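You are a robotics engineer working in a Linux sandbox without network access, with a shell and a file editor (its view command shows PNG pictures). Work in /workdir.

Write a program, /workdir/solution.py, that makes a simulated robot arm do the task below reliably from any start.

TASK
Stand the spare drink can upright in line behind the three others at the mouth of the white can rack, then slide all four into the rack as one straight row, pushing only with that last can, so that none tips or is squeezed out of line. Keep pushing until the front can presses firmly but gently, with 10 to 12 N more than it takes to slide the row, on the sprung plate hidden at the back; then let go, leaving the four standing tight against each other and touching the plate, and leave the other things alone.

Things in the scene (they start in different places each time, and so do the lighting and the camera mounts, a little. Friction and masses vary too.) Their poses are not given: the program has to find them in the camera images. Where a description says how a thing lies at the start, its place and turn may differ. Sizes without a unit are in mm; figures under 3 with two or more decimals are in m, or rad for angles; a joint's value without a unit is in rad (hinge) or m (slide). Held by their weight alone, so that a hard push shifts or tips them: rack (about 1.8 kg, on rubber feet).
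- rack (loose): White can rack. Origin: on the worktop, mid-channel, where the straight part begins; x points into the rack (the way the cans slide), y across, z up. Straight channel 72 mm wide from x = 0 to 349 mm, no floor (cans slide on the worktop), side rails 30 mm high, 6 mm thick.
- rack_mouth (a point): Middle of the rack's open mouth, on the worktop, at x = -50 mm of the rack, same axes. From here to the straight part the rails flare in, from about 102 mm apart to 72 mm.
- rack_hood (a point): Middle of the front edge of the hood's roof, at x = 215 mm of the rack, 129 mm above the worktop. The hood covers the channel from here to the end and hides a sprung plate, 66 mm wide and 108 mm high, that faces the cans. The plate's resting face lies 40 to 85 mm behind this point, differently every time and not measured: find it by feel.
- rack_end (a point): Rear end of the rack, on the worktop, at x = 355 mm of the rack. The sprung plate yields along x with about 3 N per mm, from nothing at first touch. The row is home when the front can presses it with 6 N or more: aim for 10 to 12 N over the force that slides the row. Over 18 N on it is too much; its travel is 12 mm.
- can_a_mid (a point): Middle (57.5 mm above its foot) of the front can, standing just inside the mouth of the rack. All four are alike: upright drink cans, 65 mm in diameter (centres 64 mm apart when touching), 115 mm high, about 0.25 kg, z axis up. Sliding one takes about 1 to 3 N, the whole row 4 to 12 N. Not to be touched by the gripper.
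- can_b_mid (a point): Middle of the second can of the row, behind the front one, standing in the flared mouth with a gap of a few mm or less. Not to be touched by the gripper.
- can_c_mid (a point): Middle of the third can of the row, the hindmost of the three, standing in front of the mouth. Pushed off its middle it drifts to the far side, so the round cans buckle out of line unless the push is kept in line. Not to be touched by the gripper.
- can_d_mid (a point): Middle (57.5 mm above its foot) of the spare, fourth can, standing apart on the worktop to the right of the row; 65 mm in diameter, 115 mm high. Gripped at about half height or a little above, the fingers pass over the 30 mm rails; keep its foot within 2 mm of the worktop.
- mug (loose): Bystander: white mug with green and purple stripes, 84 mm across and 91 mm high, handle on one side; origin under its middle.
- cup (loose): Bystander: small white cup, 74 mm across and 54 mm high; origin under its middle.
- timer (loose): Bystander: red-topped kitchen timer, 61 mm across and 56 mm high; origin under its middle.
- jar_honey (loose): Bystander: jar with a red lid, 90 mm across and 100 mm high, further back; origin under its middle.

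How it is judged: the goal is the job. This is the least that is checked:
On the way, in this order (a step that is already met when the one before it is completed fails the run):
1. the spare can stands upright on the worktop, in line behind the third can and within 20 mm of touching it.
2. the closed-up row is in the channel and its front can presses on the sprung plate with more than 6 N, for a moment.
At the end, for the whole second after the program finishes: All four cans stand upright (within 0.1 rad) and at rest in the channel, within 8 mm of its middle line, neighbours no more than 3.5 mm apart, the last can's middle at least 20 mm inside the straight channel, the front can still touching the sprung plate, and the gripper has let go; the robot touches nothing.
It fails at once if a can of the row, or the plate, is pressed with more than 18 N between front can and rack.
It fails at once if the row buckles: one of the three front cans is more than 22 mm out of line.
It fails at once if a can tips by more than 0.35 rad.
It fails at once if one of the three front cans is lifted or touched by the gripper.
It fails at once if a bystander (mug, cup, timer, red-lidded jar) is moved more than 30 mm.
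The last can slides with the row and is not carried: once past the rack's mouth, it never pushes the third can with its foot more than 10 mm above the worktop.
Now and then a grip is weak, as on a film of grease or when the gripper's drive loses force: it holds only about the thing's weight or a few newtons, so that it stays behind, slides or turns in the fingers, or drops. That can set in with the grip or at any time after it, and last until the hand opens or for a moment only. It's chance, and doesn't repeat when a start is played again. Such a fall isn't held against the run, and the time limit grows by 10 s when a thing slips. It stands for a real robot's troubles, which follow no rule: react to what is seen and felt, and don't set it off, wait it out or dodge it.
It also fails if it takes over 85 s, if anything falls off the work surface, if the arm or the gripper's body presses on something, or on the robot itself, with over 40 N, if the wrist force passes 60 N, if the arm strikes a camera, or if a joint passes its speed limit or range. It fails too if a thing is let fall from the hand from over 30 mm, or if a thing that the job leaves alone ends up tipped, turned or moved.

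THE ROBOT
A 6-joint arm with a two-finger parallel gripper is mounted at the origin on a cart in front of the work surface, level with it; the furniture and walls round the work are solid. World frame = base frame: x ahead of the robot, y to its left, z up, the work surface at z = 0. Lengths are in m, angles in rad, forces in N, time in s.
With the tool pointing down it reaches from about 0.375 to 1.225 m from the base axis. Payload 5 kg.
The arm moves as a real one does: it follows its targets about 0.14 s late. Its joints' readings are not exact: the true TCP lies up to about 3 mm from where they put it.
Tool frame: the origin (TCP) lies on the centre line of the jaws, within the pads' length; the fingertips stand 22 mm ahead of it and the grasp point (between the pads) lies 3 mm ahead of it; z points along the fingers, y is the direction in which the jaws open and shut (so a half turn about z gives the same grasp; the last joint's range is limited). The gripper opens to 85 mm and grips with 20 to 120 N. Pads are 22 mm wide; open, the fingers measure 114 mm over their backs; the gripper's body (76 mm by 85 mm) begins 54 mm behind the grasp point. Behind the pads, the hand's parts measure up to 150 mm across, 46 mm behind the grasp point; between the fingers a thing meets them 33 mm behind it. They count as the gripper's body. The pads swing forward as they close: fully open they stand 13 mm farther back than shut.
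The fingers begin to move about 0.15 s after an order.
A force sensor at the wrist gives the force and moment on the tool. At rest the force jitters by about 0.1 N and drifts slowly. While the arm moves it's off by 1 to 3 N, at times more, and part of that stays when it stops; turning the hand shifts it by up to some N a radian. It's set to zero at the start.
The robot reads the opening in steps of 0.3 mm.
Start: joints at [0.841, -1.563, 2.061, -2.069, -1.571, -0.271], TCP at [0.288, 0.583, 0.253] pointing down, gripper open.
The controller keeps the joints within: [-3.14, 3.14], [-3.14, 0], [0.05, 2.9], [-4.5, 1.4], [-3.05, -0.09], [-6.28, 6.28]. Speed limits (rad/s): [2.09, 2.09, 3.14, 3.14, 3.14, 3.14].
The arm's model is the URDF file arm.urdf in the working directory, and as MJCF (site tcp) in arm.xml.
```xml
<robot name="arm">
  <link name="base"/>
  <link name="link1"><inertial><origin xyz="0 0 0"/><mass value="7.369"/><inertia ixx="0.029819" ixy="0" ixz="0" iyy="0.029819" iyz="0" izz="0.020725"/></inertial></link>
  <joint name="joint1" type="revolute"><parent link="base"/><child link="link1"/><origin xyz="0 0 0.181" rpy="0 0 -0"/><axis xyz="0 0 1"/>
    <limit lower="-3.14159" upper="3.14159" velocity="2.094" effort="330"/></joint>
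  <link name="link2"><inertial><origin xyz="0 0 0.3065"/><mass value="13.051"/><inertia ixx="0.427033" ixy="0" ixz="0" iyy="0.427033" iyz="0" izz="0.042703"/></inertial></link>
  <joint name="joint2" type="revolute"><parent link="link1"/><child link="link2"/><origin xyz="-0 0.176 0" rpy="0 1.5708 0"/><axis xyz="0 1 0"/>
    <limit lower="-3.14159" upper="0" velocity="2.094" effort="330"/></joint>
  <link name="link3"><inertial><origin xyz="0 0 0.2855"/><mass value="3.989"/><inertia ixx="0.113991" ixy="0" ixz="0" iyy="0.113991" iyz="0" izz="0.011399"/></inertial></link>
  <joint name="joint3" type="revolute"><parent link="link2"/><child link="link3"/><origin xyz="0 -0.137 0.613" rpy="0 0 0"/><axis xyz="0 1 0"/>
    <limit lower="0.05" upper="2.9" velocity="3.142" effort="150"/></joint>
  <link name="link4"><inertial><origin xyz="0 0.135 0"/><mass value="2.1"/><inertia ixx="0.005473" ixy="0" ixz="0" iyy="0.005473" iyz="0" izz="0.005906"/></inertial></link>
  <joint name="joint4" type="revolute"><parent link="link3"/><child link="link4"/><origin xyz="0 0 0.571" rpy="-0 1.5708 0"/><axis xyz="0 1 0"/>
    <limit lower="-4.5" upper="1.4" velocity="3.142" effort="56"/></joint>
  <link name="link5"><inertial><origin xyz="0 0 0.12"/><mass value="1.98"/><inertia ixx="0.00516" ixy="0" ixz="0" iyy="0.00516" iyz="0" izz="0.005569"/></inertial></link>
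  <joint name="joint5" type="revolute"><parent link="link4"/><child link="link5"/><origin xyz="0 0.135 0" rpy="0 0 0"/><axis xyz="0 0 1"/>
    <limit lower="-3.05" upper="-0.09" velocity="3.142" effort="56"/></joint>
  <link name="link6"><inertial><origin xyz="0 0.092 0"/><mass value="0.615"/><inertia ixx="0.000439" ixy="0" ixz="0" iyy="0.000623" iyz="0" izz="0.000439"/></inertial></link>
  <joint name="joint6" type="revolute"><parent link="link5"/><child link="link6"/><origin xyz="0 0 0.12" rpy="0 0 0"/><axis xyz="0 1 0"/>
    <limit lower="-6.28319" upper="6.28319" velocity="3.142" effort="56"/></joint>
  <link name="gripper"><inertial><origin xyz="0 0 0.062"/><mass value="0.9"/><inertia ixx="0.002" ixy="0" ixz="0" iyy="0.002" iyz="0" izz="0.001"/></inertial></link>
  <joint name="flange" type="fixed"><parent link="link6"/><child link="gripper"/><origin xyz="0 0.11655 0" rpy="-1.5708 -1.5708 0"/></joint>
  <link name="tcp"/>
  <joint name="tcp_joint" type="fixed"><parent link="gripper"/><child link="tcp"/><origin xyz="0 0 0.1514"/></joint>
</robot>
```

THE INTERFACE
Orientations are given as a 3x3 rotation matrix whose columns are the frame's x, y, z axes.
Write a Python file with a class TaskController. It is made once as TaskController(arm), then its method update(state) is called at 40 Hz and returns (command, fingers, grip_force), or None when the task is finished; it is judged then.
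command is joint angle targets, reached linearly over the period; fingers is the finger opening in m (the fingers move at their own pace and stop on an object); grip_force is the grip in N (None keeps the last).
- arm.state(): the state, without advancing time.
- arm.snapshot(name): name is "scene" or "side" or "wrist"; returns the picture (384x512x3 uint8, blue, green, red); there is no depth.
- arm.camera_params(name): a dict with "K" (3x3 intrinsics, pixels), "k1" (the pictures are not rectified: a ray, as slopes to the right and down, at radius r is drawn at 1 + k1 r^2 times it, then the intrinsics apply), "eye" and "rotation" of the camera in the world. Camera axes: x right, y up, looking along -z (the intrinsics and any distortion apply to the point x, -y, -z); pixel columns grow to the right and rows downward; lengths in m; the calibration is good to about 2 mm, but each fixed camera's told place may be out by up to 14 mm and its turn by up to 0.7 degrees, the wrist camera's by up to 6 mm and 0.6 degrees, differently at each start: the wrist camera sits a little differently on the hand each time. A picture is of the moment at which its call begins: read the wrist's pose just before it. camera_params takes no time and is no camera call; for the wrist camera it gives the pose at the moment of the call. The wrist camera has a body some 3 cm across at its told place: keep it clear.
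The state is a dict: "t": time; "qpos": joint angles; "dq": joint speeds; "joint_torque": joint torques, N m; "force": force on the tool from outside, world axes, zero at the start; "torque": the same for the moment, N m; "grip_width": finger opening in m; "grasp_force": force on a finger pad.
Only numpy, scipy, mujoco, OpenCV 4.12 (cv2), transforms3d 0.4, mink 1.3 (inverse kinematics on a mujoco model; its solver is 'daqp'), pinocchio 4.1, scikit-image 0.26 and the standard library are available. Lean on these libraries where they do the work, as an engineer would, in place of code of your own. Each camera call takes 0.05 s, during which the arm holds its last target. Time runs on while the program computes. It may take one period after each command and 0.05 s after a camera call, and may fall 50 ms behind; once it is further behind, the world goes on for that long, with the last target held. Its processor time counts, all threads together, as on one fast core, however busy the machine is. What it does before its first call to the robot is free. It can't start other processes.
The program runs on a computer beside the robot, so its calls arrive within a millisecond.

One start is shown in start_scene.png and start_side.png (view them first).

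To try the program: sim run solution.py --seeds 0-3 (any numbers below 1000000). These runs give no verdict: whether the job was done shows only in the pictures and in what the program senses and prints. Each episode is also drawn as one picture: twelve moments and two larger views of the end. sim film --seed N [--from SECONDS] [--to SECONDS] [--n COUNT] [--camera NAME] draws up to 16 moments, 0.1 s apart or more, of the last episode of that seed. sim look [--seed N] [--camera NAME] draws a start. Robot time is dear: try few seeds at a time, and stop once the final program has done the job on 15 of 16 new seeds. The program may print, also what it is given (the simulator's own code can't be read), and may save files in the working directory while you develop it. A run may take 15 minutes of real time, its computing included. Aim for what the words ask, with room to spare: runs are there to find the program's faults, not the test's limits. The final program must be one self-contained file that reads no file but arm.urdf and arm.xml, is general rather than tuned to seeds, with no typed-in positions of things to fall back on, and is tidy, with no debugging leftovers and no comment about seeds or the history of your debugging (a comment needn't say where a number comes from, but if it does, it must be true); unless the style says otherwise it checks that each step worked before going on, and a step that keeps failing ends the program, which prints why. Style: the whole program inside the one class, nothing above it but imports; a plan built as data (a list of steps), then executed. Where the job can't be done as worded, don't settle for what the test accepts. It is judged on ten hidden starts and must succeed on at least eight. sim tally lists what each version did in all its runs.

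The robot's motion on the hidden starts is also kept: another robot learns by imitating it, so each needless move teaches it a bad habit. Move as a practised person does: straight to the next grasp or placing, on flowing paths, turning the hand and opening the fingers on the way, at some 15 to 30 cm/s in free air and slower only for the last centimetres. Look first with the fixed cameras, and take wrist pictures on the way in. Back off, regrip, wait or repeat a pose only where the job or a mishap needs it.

View /workdir/start_scene.png

View /workdir/start_side.png

```bash
cd /workdir; ls -la; cat arm.xml; sim --help; sim run --help; sim look --help; sim film --help; nproc; python -V
```

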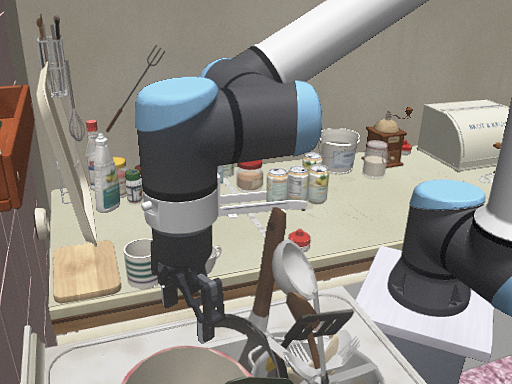

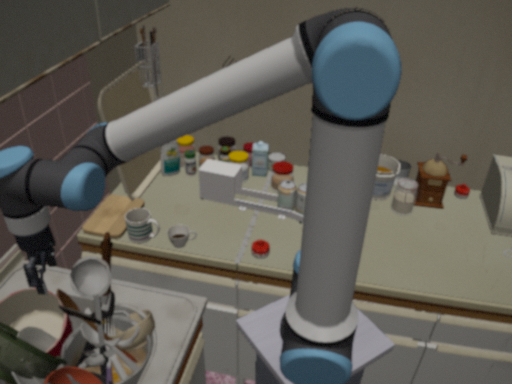

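```text
total 644
drwxr-xr-x  3 agent agent   4096 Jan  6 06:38 .
drwxr-xr-x 23 root  root    4096 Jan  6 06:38 ..
-rw-r--r--  1 agent agent   2861 Jan  1  1970 arm.urdf
-rw-r--r--  1 agent agent   1916 Jan  1  1970 arm.xml
drwxr-xr-x  2 agent agent   4096 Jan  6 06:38 pics
-rw-r--r--  1 agent agent 357120 Jan  1  1970 start_scene.png
-rw-r--r--  1 agent agent 276277 Jan  1  1970 start_side.png
<mujoco model="arm">
  <compiler angle="radian" eulerseq="XYZ"/>
  <worldbody>
    <body name="link1" pos="0 0 0.181" euler="0 0 -0">
      <joint name="joint1" axis="0 0 1" range="-3.14159 3.14159" armature="7.38"/>
      <inertial pos="0 0 0" mass="7.369" fullinertia="0.029819 0.029819 0.020725 0 0 0"/>
      <body name="link2" pos="-0 0.176 0" euler="0 1.5708 0">
        <joint name="joint2" axis="0 1 0" range="-3.14159 0" armature="7.38"/>
        <inertial pos="0 0 0.3065" mass="13.051" fullinertia="0.427033 0.427033 0.042703 0 0 0"/>
        <body name="link3" pos="0 -0.137 0.613" euler="0 0 0">
          <joint name="joint3" axis="0 1 0" range="0.05 2.9" armature="2.77"/>
          <inertial pos="0 0 0.2855" mass="3.989" fullinertia="0.113991 0.113991 0.011399 0 0 0"/>
          <body name="link4" pos="0 0 0.571" euler="-0 1.5708 0">
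            <joint name="joint4" axis="0 1 0" range="-4.5 1.4" armature="0.847"/>
            <inertial pos="0 0.135 0" mass="2.1" fullinertia="0.005473 0.005473 0.005906 0 0 0"/>
            <body name="link5" pos="0 0.135 0" euler="0 0 0">
              <joint name="joint5" axis="0 0 1" range="-3.05 -0.09" armature="0.839"/>
              <inertial pos="0 0 0.12" mass="1.98" fullinertia="0.00516 0.00516 0.005569 0 0 0"/>
              <body name="link6" pos="0 0 0.12" euler="0 0 0">
                <joint name="joint6" axis="0 1 0" range="-6.28319 6.28319" armature="0.833"/>
                <inertial pos="0 0.092 0" mass="0.615" fullinertia="0.000439 0.000623 0.000439 0 0 0"/>
                <body name="gripper" pos="0 0.11655 0" euler="-1.5708 -1.5708 0">
                  <inertial pos="0 0 0.062" mass="0.9" diaginertia="0.002 0.002 0.001"/>
                  <site name="tcp" pos="0 0 0.1514"/>
                </body>
              </body>
            </body>
          </body>
        </body>
      </body>
    </body>
  </worldbody>
</mujoco>usage: sim [-h] {run,look,film,tally} ...

positional arguments:
  {run,look,film,tally}

options:
  -h, --help            show this help message and exit
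usage: sim run [-h] [--seeds SEEDS] [--film] program

positional arguments:
  program

options:
  -h, --help     show this help message and exit
  --seeds SEEDS
  --film
usage: sim look [-h] [--seed SEED] [--camera CAMERA]

options:
  -h, --help       show this help message and exit
  --seed SEED
  --camera CAMERA
usage: sim film [-h] [--seed SEED] [--from START] [--to STOP] [--n N]
                [--camera CAMERA]

options:
  -h, --help       show this help message and exit
  --seed SEED
  --from START
  --to STOP
  --n N
  --camera CAMERA
4
Python 3.13.15
```

```bash
cd /workdir; for s in 0 1 2 3; do sim look --seed $s; done; sim look --seed 0 --camera wrist; ls pics; sim tally
```

```text
picture: /workdir/pics/look_1.png
picture: /workdir/pics/look_2.png
picture: /workdir/pics/look_3.png
picture: /workdir/pics/look_4.png
picture: /workdir/pics/look_5.png
look_1.png
look_2.png
look_3.png
look_4.png
look_5.png
no runs yet
```

View /workdir/pics/look_1.png

View /workdir/pics/look_2.png

View /workdir/pics/look_3.png

View /workdir/pics/look_5.png

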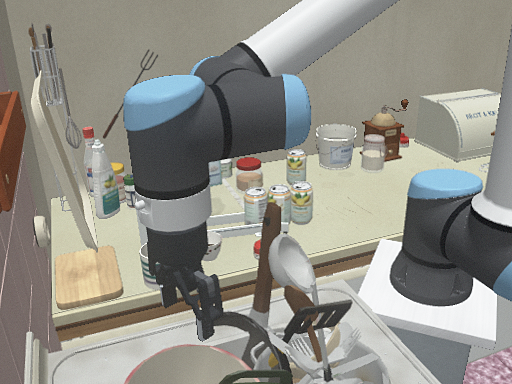

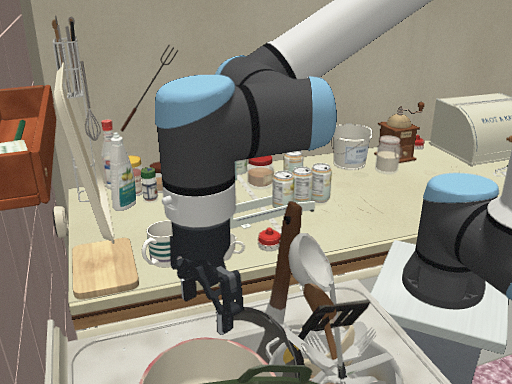

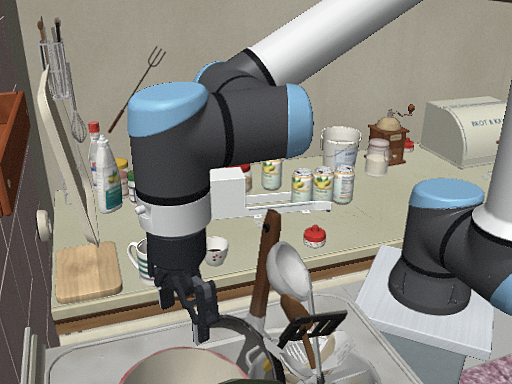

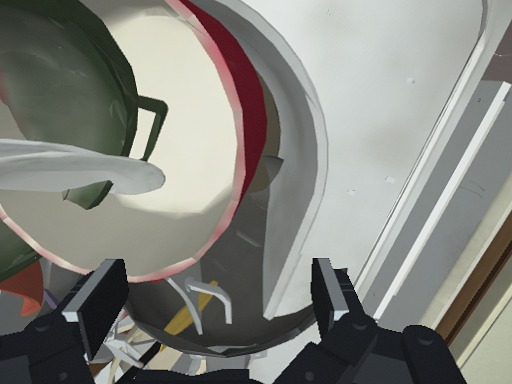

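```bash
cd /workdir; mkdir -p dev data; cat > dev/cap0.py <<'E'
import numpy as np, pickle, os, time
class TaskController:
    def __init__(s, arm):
        s.arm=arm
    def update(s, st):
        d={'st':st}
        for n in ('scene','side','wrist'):
            d[n]=(s.arm.camera_params(n), s.arm.snapshot(n))
        k=len([f for f in os.listdir('/workdir/data') if f.startswith('c0_')])
        pickle.dump(d,open(f'/workdir/data/c0_{k}.pkl','wb'))
        np.set_printoptions(precision=4,suppress=True)
        if k==0:
          print(st)
          for n in ('scene','side','wrist'): print(n,d[n][0])
        return None
E
sim run dev/cap0.py --seeds 0-5; ls data pics
```

```text
seed 0: ran (1.45 s)
  peaks (forces smoothed over 0.04 s; joint_speed as a share of its limit): {'wrist_N': 0.03, 'joint_speed': 0.0}
seed 1: ran (1.45 s)
  peaks (forces smoothed over 0.04 s; joint_speed as a share of its limit): {'wrist_N': 0.03, 'joint_speed': 0.0}
seed 2: ran (1.45 s)
  peaks (forces smoothed over 0.04 s; joint_speed as a share of its limit): {'wrist_N': 0.03, 'joint_speed': 0.0}
  printed:
    {'t': 0.0, 'qpos': array([ 0.841 , -1.5633,  2.0612, -2.0688, -1.5708, -0.271 ]), 'dq': array([ 0.0001, -0.0004,  0.0014, -0.0003,  0.0018, -0.0008]), 'joint_torque': array([ -0.0006, -42.4225, -41.426 ,  -4.1153,  -0.0108,  -0.0031]), 'force': array([0., 0., 0.]), 'torque': array([-0.0001,  0.001 ,  0.0008]), 'grasp_force': 0.0, 'grip_width': 0.08544900000000001}
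    scene {'K': array([[493.5294,   0.    , 257.8737],
           [  0.    , 493.5294, 189.7267],
           [  0.    ,   0.    ,   1.    ]]), 'k1': -0.07666834433947285, 'eye': array([-0.0397,  1.0313,  0.7017]), 'rotation': array([[-0.9039,  0.1878, -0.3842],
           [-0.4277, -0.3966,  0.8123],
           [ 0.0001,  0.8986,  0.4388]])}
    side {'K': array([[459.9521,   0.    , 253.69  ],
           [  0.    , 459.9521, 195.7945],
           [  0.    ,   0.    ,   1.    ]]), 'k1': -0.1308538135593735, 'eye': array([-0.5719,  0.5841,  1.0042]), 'rotation': array([[-0.5355,  0.4642, -0.7055],
           [-0.8441, -0.3215,  0.4292],
           [-0.0276,  0.8253,  0.564 ]])}
    wrist {'K': array([[323.178 ,   0.    , 259.9669],
           [  0.    , 323.178 , 184.6045],
           [  0.    ,   0.    ,   1.    ]]), 'k1': -0.020549341047207036, 'eye': array([0.3451, 0.6491, 0.3741]), 'rotation': array([[ 0.8966,  0.4185,  0.1447],
           [-0.4428,  0.8468,  0.2947],
           [ 0.0008, -0.3283,  0.9446]])}
seed 3: ran (1.45 s)
  peaks (forces smoothed over 0.04 s; joint_speed as a share of its limit): {'wrist_N': 0.03, 'joint_speed': 0.0}
seed 4: ran (1.45 s)
  peaks (forces smoothed over 0.04 s; joint_speed as a share of its limit): {'wrist_N': 0.03, 'joint_speed': 0.0}
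seed 5: ran (1.45 s)
  peaks (forces smoothed over 0.04 s; joint_speed as a share of its limit): {'wrist_N': 0.03, 'joint_speed': 0.0}
6 run
data:
c0_0.pkl
c0_1.pkl
c0_2.pkl
c0_3.pkl
c0_4.pkl
c0_5.pkl

pics:
look_1.png
look_2.png
look_3.png
look_4.png
look_5.png
```

```bash
cd /workdir; cat > dev/v0.py <<'E'
import pickle,cv2,numpy as np,mujoco
np.set_printoptions(precision=4,suppress=True)
m=mujoco.MjModel.from_xml_path('arm.xml');d=mujoco.MjData(m)
def proj(c,P):
    p=(P-c['eye'])@c['rotation']; x=p[...,0]/-p[...,2]; y=-p[...,1]/-p[...,2]
    f=1+c['k1']*(x*x+y*y); K=c['K']
    return np.stack([K[0,0]*x*f+K[0,2],K[1,1]*y*f+K[1,2]],-1)
rows=[]
for k in range(6):
    D=pickle.load(open(f'data/c0_{k}.pkl','rb'))
    d.qpos[:]=D['st']['qpos'];mujoco.mj_kinematics(m,d)
    R=d.site_xmat[0].reshape(3,3);p=d.site_xpos[0]
    c=D['wrist'][0]
    print(R.T@(c['eye']-p), (R.T@c['rotation']).ravel(), c['K'][0],c['k1'], D['scene'][0]['eye'],D['side'][0]['eye'])
    ims=[]
    for n in ('scene','side'):
        c,im=D[n]; im=cv2.resize(im,None,fx=2,fy=2,interpolation=cv2.INTER_CUBIC)
        if k==0:
          for x in np.arange(0.2,1.01,.1):
            for y in np.arange(-.6,.71,.1):
                u=proj(c,np.array([x,y,0]))*2; cv2.circle(im,tuple(u.astype(int)),2,(0,0,255),-1)
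                if round(x*10)%2==0 and round(y*10)%2==0: cv2.putText(im,f'{x:.1f},{y:.1f}',tuple(u.astype(int)),0,.35,(255,0,0))
        ims.append(im)
    if k==0: cv2.imwrite('pics/g.png',np.vstack(ims));print(R)
    rows.append(np.hstack([ims[0][240:540,300:800],ims[1][260:560,300:800]]))
cv2.imwrite('pics/h.png',np.vstack(rows[1:]))
E
python dev/v0.py
```

View /workdir/pics/g.png

View /workdir/pics/h.png

```text
[ 0.0848  0.0219 -0.1208] [ 0.0001  0.9446  0.3283  1.      0.0002 -0.0007 -0.0007  0.3283 -0.9446] [323.178    0.     259.9669] -0.020549341047207036 [-0.0397  1.0313  0.7017] [-0.5719  0.5841  1.0042]
[[ 0.4429  0.8966  0.0001]
 [ 0.8966 -0.4429  0.0001]
 [ 0.0001  0.     -1.    ]]
[ 0.0848  0.0219 -0.1208] [ 0.0001  0.9446  0.3284  1.      0.0002 -0.0007 -0.0007  0.3284 -0.9446] [323.178    0.     259.9669] -0.020549341047207036 [-0.0128  1.0459  0.6961] [-0.5792  0.5842  1.0077]
[ 0.0848  0.0219 -0.1208] [ 0.0001  0.9446  0.3284  1.      0.0002 -0.0007 -0.0007  0.3284 -0.9446] [323.178    0.     259.9669] -0.020549341047207036 [-0.0275  1.0448  0.7066] [-0.5976  0.5852  1.0023]
[ 0.0848  0.0219 -0.1208] [ 0.0001  0.9446  0.3283  1.      0.0002 -0.0007 -0.0007  0.3283 -0.9446] [323.178    0.     259.9669] -0.020549341047207036 [-0.0324  1.0252  0.7011] [-0.597   0.5801  0.9835]
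[ 0.0848  0.0219 -0.1208] [ 0.0001  0.9446  0.3283  1.      0.0002 -0.0007 -0.0007  0.3283 -0.9446] [323.178    0.     259.9669] -0.020549341047207036 [-0.0224  1.0539  0.7247] [-0.5896  0.5828  1.009 ]
[ 0.0848  0.0219 -0.1208] [ 0.0001  0.9446  0.3284  1.      0.0002 -0.0007 -0.0007  0.3284 -0.9446] [323.178    0.     259.9669] -0.020549341047207036 [-0.0236  1.0583  0.7002] [-0.5716  0.5741  0.997 ]
```

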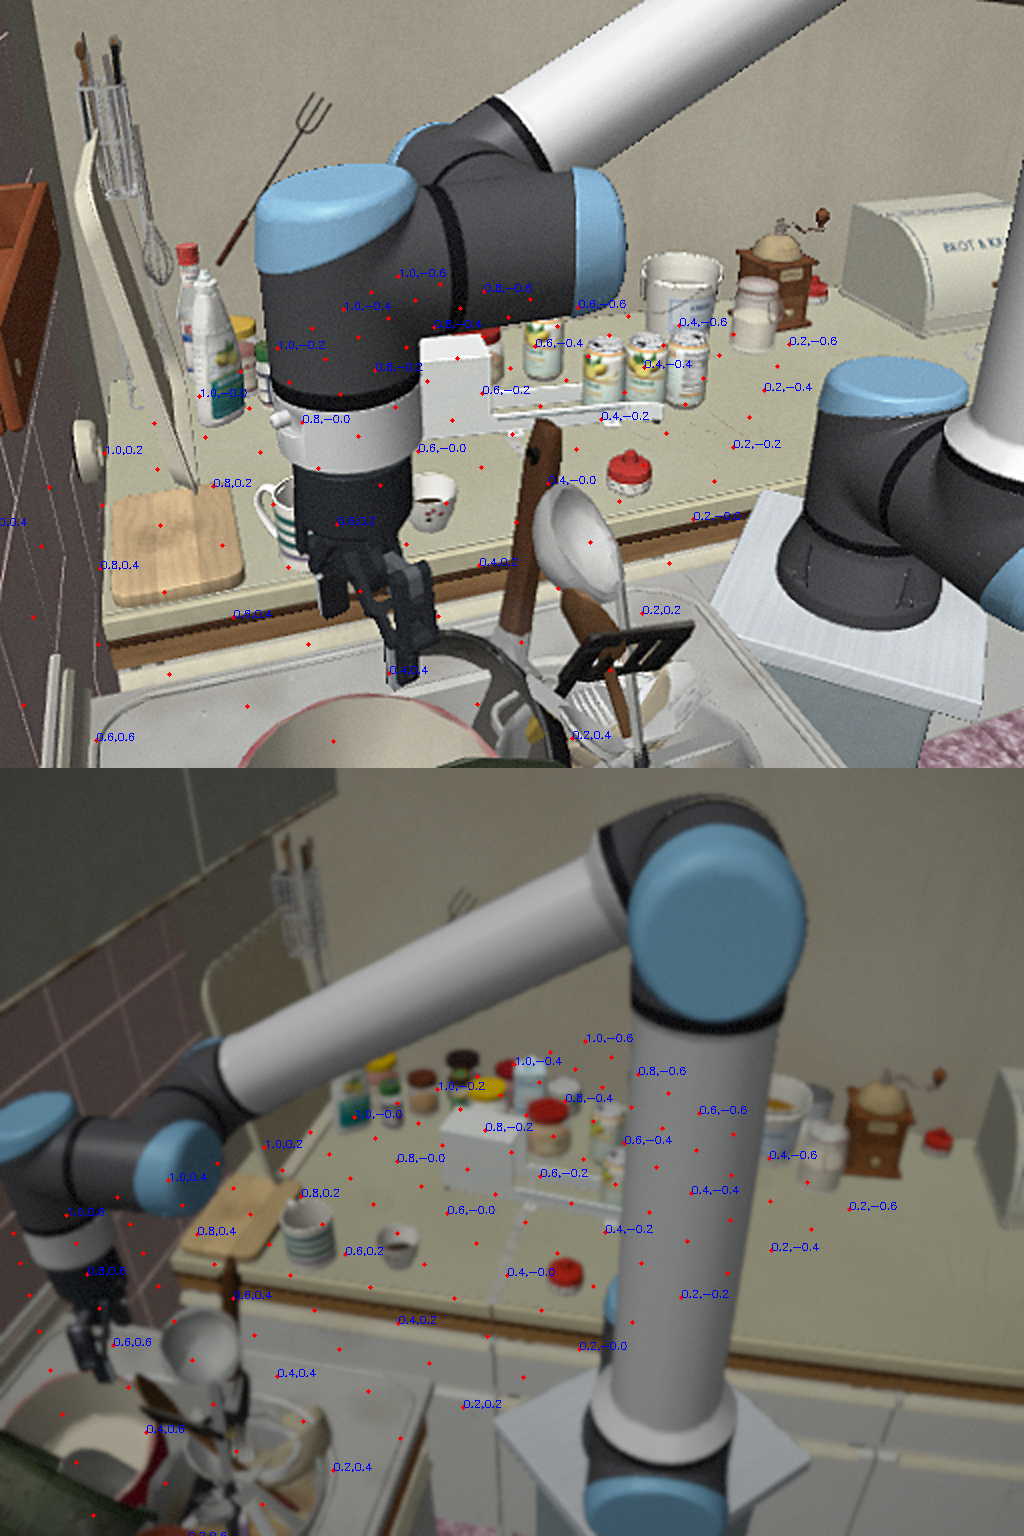

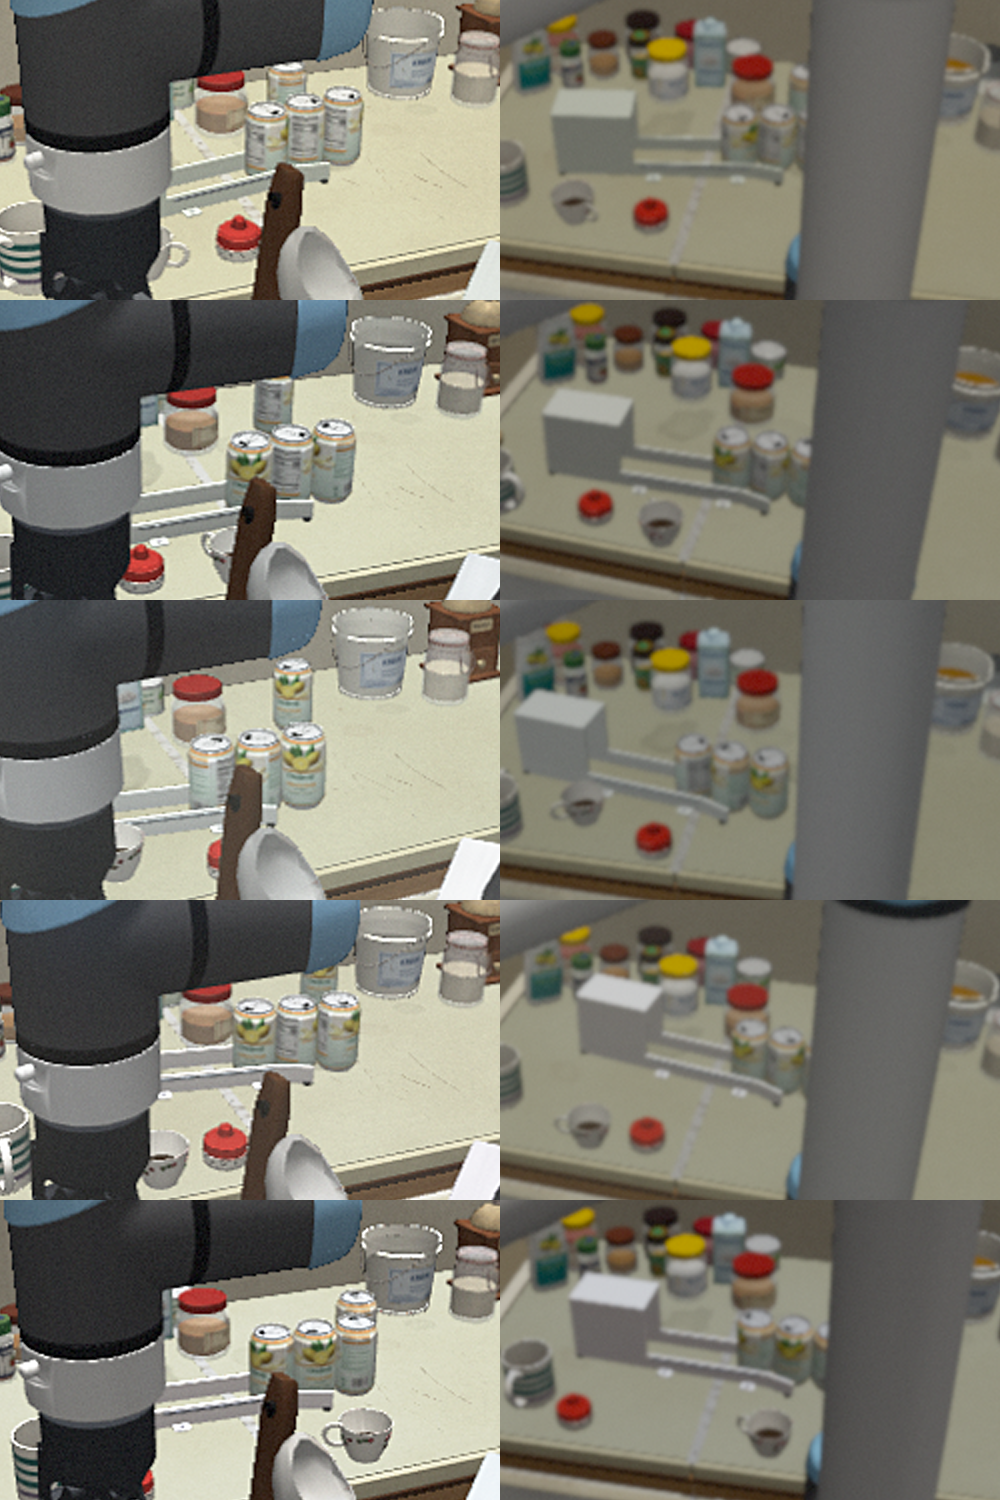

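```bash
cd /workdir; cat > dev/common.py <<'E'
import pickle,cv2,numpy as np,mujoco,glob
np.set_printoptions(precision=4,suppress=True,linewidth=160)
m=mujoco.MjModel.from_xml_path('/workdir/arm.xml');d=mujoco.MjData(m)
def fk(q):
    d.qpos[:]=q;mujoco.mj_kinematics(m,d);return d.site_xpos[0].copy(),d.site_xmat[0].reshape(3,3).copy()
def proj(c,P):
    p=(np.asarray(P)-c['eye'])@c['rotation']; x=p[...,0]/-p[...,2]; y=-p[...,1]/-p[...,2]
    f=1+c['k1']*(x*x+y*y); K=c['K']
    return np.stack([K[0,0]*x*f+K[0,2],K[1,1]*y*f+K[1,2]],-1)
def ray(c,u):
    K=c['K'];s=(np.array(u,float)-K[:2,2])/K[0,0];t=s.copy()
    for _ in range(8): t=s/(1+c['k1']*(t*t).sum(-1,keepdims=True))
    v=np.stack([t[...,0],-t[...,1],-np.ones_like(t[...,0])],-1)@c['rotation'].T
    return v/np.linalg.norm(v,axis=-1,keepdims=True)
def onz(c,u,z):
    v=ray(c,u);return c['eye']+v*((z-c['eye'][2])/v[...,2:])
def tri(obs):
    A=0;b=0
    for c,u in obs:
        v=ray(c,u);M=np.eye(3)-np.outer(v,v);A=A+M;b=b+M@c['eye']
    return np.linalg.solve(A,b)
E
cat > dev/v1.py <<'E'
from common import *
D=pickle.load(open('data/c0_0.pkl','rb'));a,b=D['scene'][0],D['side'][0]
for n,u,v in [('handle',(548,422),(232,1262)),('ladle',(565,490),(200,1312)),('bucket',(682,262),(775,1092)),('grinder',(822,215),(940,1076))]:
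    print(n,tri([(a,np.array(u)/2),(b,(np.array(v)-[0,768])/2)]))
for u in [(605,345),(647,340),(687,336)]: print(onz(a,np.array(u)/2,.115))
print(onz(a,np.array((543,372))/2,.0))
ims=[]
for k in range(6):
    D=pickle.load(open(f'data/c0_{k}.pkl','rb'));ims.append(D['wrist'][1][230:])
cv2.imwrite('pics/h.png',np.vstack([np.hstack(ims[i:i+2]) for i in (0,2,4)]))
E
python dev/v1.py
```

View /workdir/pics/h.png

```text
handle [0.2123 0.4537 0.3691]
ladle [0.177  0.5051 0.3505]
bucket [ 0.4118 -0.6064  0.1282]
grinder [ 0.2087 -0.8144  0.1887]
[ 0.4054 -0.2143  0.115 ]
[ 0.3557 -0.2581  0.115 ]
[ 0.3063 -0.298   0.115 ]
[ 0.5463 -0.3123  0.    ]
```

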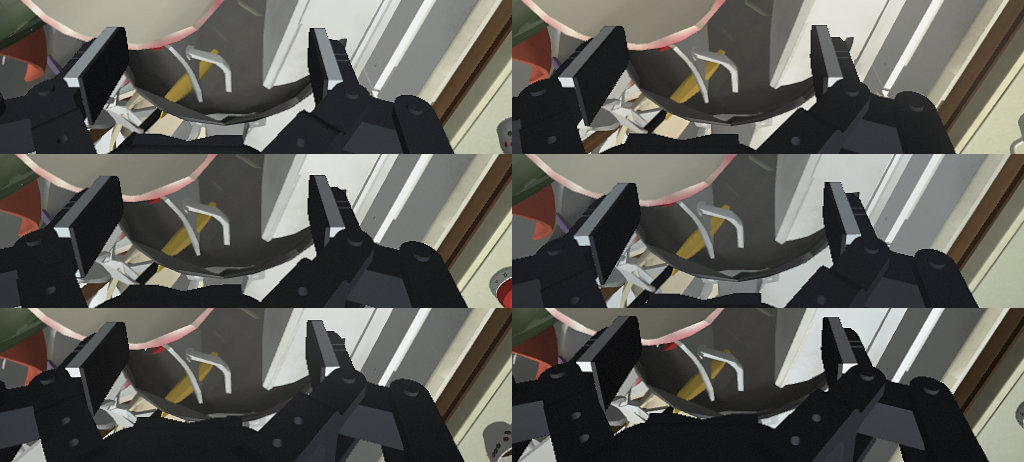

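```bash
cd /workdir; cat > dev/cap1.py <<'E'
import numpy as np, pickle, os, time, mujoco
from scipy.spatial.transform import Rotation as Ro
from scipy.interpolate import CubicSpline
class TaskController:
    def __init__(s, arm):
        s.arm=arm; s.m=mujoco.MjModel.from_xml_path('arm.xml'); s.d=mujoco.MjData(s.m); s.g=s.run(); s.D={'pics':[],'log':[]}
    def fk(s,q):
        s.d.qpos[:]=q;mujoco.mj_kinematics(s.m,s.d);mujoco.mj_comPos(s.m,s.d);return s.d.site_xpos[0].copy(),s.d.site_xmat[0].reshape(3,3).copy()
    def ik(s,x):
        c,n=np.cos(x[3]),np.sin(x[3]);R=np.array([[c,n,0],[n,-c,0],[0,0,-1]]);q=s.q.copy();J=np.zeros((6,6))
        for _ in range(4):
            p,Rq=s.fk(q);mujoco.mj_jacSite(s.m,s.d,J[:3],J[3:],0)
            q+=np.linalg.solve(J,np.r_[x[:3]-p,Ro.from_matrix(R@Rq.T).as_rotvec()])
        s.q=q;s.x=x;return q
    def snap(s,n,tag):
        st=s.arm.state();c=s.arm.camera_params(n);s.D['pics'].append((n,tag,st,c,s.arm.snapshot(n)))
    def move(s,pts,T,snaps=()):
        P=np.vstack([s.x,pts]);L=np.r_[0,np.cumsum(np.linalg.norm(np.diff(P,axis=0)*[1,1,1,.1],axis=1))];sp=CubicSpline(L/L[-1],P,bc_type='natural');t0=s.st['t'];snaps=list(snaps)
        while True:
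            if snaps and s.st['t']-t0>snaps[0][0]: s.snap(snaps.pop(0)[1],'move');s.st=s.arm.state()
            u=min(1,(s.st['t']-t0+.025)/T);yield s.ik(sp(u*u*(3-2*u)))
            if u>=1:break
    def rest(s):
        for _ in range(14): yield s.q
        s.snap('wrist','rest')
    def run(s):
        s.q=s.st['qpos'].copy();p,R=s.fk(s.q);s.x=np.r_[p,np.arctan2(R[1,0],R[0,0])]
        for n in('scene','side','wrist'): s.snap(n,'start')
        s.st=s.arm.state()
        yield from s.move([[.40,.40,.33,1.0],[.46,.05,.34,.8],[.45,-.26,.30,.65]],4.,[(t,'wrist') for t in (1.5,1.9,2.3,2.7,3.1,3.5)])
        yield from s.rest(); s.snap('scene','rest');s.snap('side','rest');s.st=s.arm.state()
        for x,T in (([.5,-.36,.21,.65],1),([.42,-.26,.21,2.2],1.6),([.40,-.26,.21,-.9],2.4),([.32,-.29,.19,.65],1.5)):
            yield from s.move([x],T); yield from s.rest();s.st=s.arm.state()
        pickle.dump(s.D,open(f'/workdir/data/c1_{int(abs(s.D["pics"][0][3]["eye"][0])*1e5)}.pkl','wb'))
    def update(s, st):
        s.st=st
        q=next(s.g,None)
        if q is None: return None
        s.D['log'].append((st,q.copy()))
        return q,.085,None
E
sim run dev/cap1.py --seeds 0-3; ls data pics
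```

```text
seed 0: ran (14.17 s, 0.07 s of it while the program computed)
  peaks (forces smoothed over 0.04 s; joint_speed as a share of its limit): {'wrist_N': 3.18, 'joint_speed': 0.6}
seed 1: ran (14.1 s)
  peaks (forces smoothed over 0.04 s; joint_speed as a share of its limit): {'wrist_N': 3.18, 'joint_speed': 0.6}
seed 2: ran (14.1 s)
  peaks (forces smoothed over 0.04 s; joint_speed as a share of its limit): {'wrist_N': 3.18, 'joint_speed': 0.6}
seed 3: ran (14.16 s, 0.06 s of it while the program computed)
  peaks (forces smoothed over 0.04 s; joint_speed as a share of its limit): {'wrist_N': 3.18, 'joint_speed': 0.6}
seed 0 drawn, picture: /workdir/pics/film_10_0.png
seed 1 drawn, picture: /workdir/pics/film_10_1.png
seed 2 drawn, picture: /workdir/pics/film_10_2.png
seed 3 drawn, picture: /workdir/pics/film_10_3.png
4 run
data:
c0_0.pkl
c0_1.pkl
c0_2.pkl
c0_3.pkl
c0_4.pkl
c0_5.pkl
c1_1281.pkl
c1_2751.pkl
c1_3244.pkl
c1_3967.pkl

pics:
film_10_0.png
film_10_1.png
film_10_2.png
film_10_3.png
g.png
h.png
look_1.png
look_2.png
look_3.png
look_4.png
look_5.png
```

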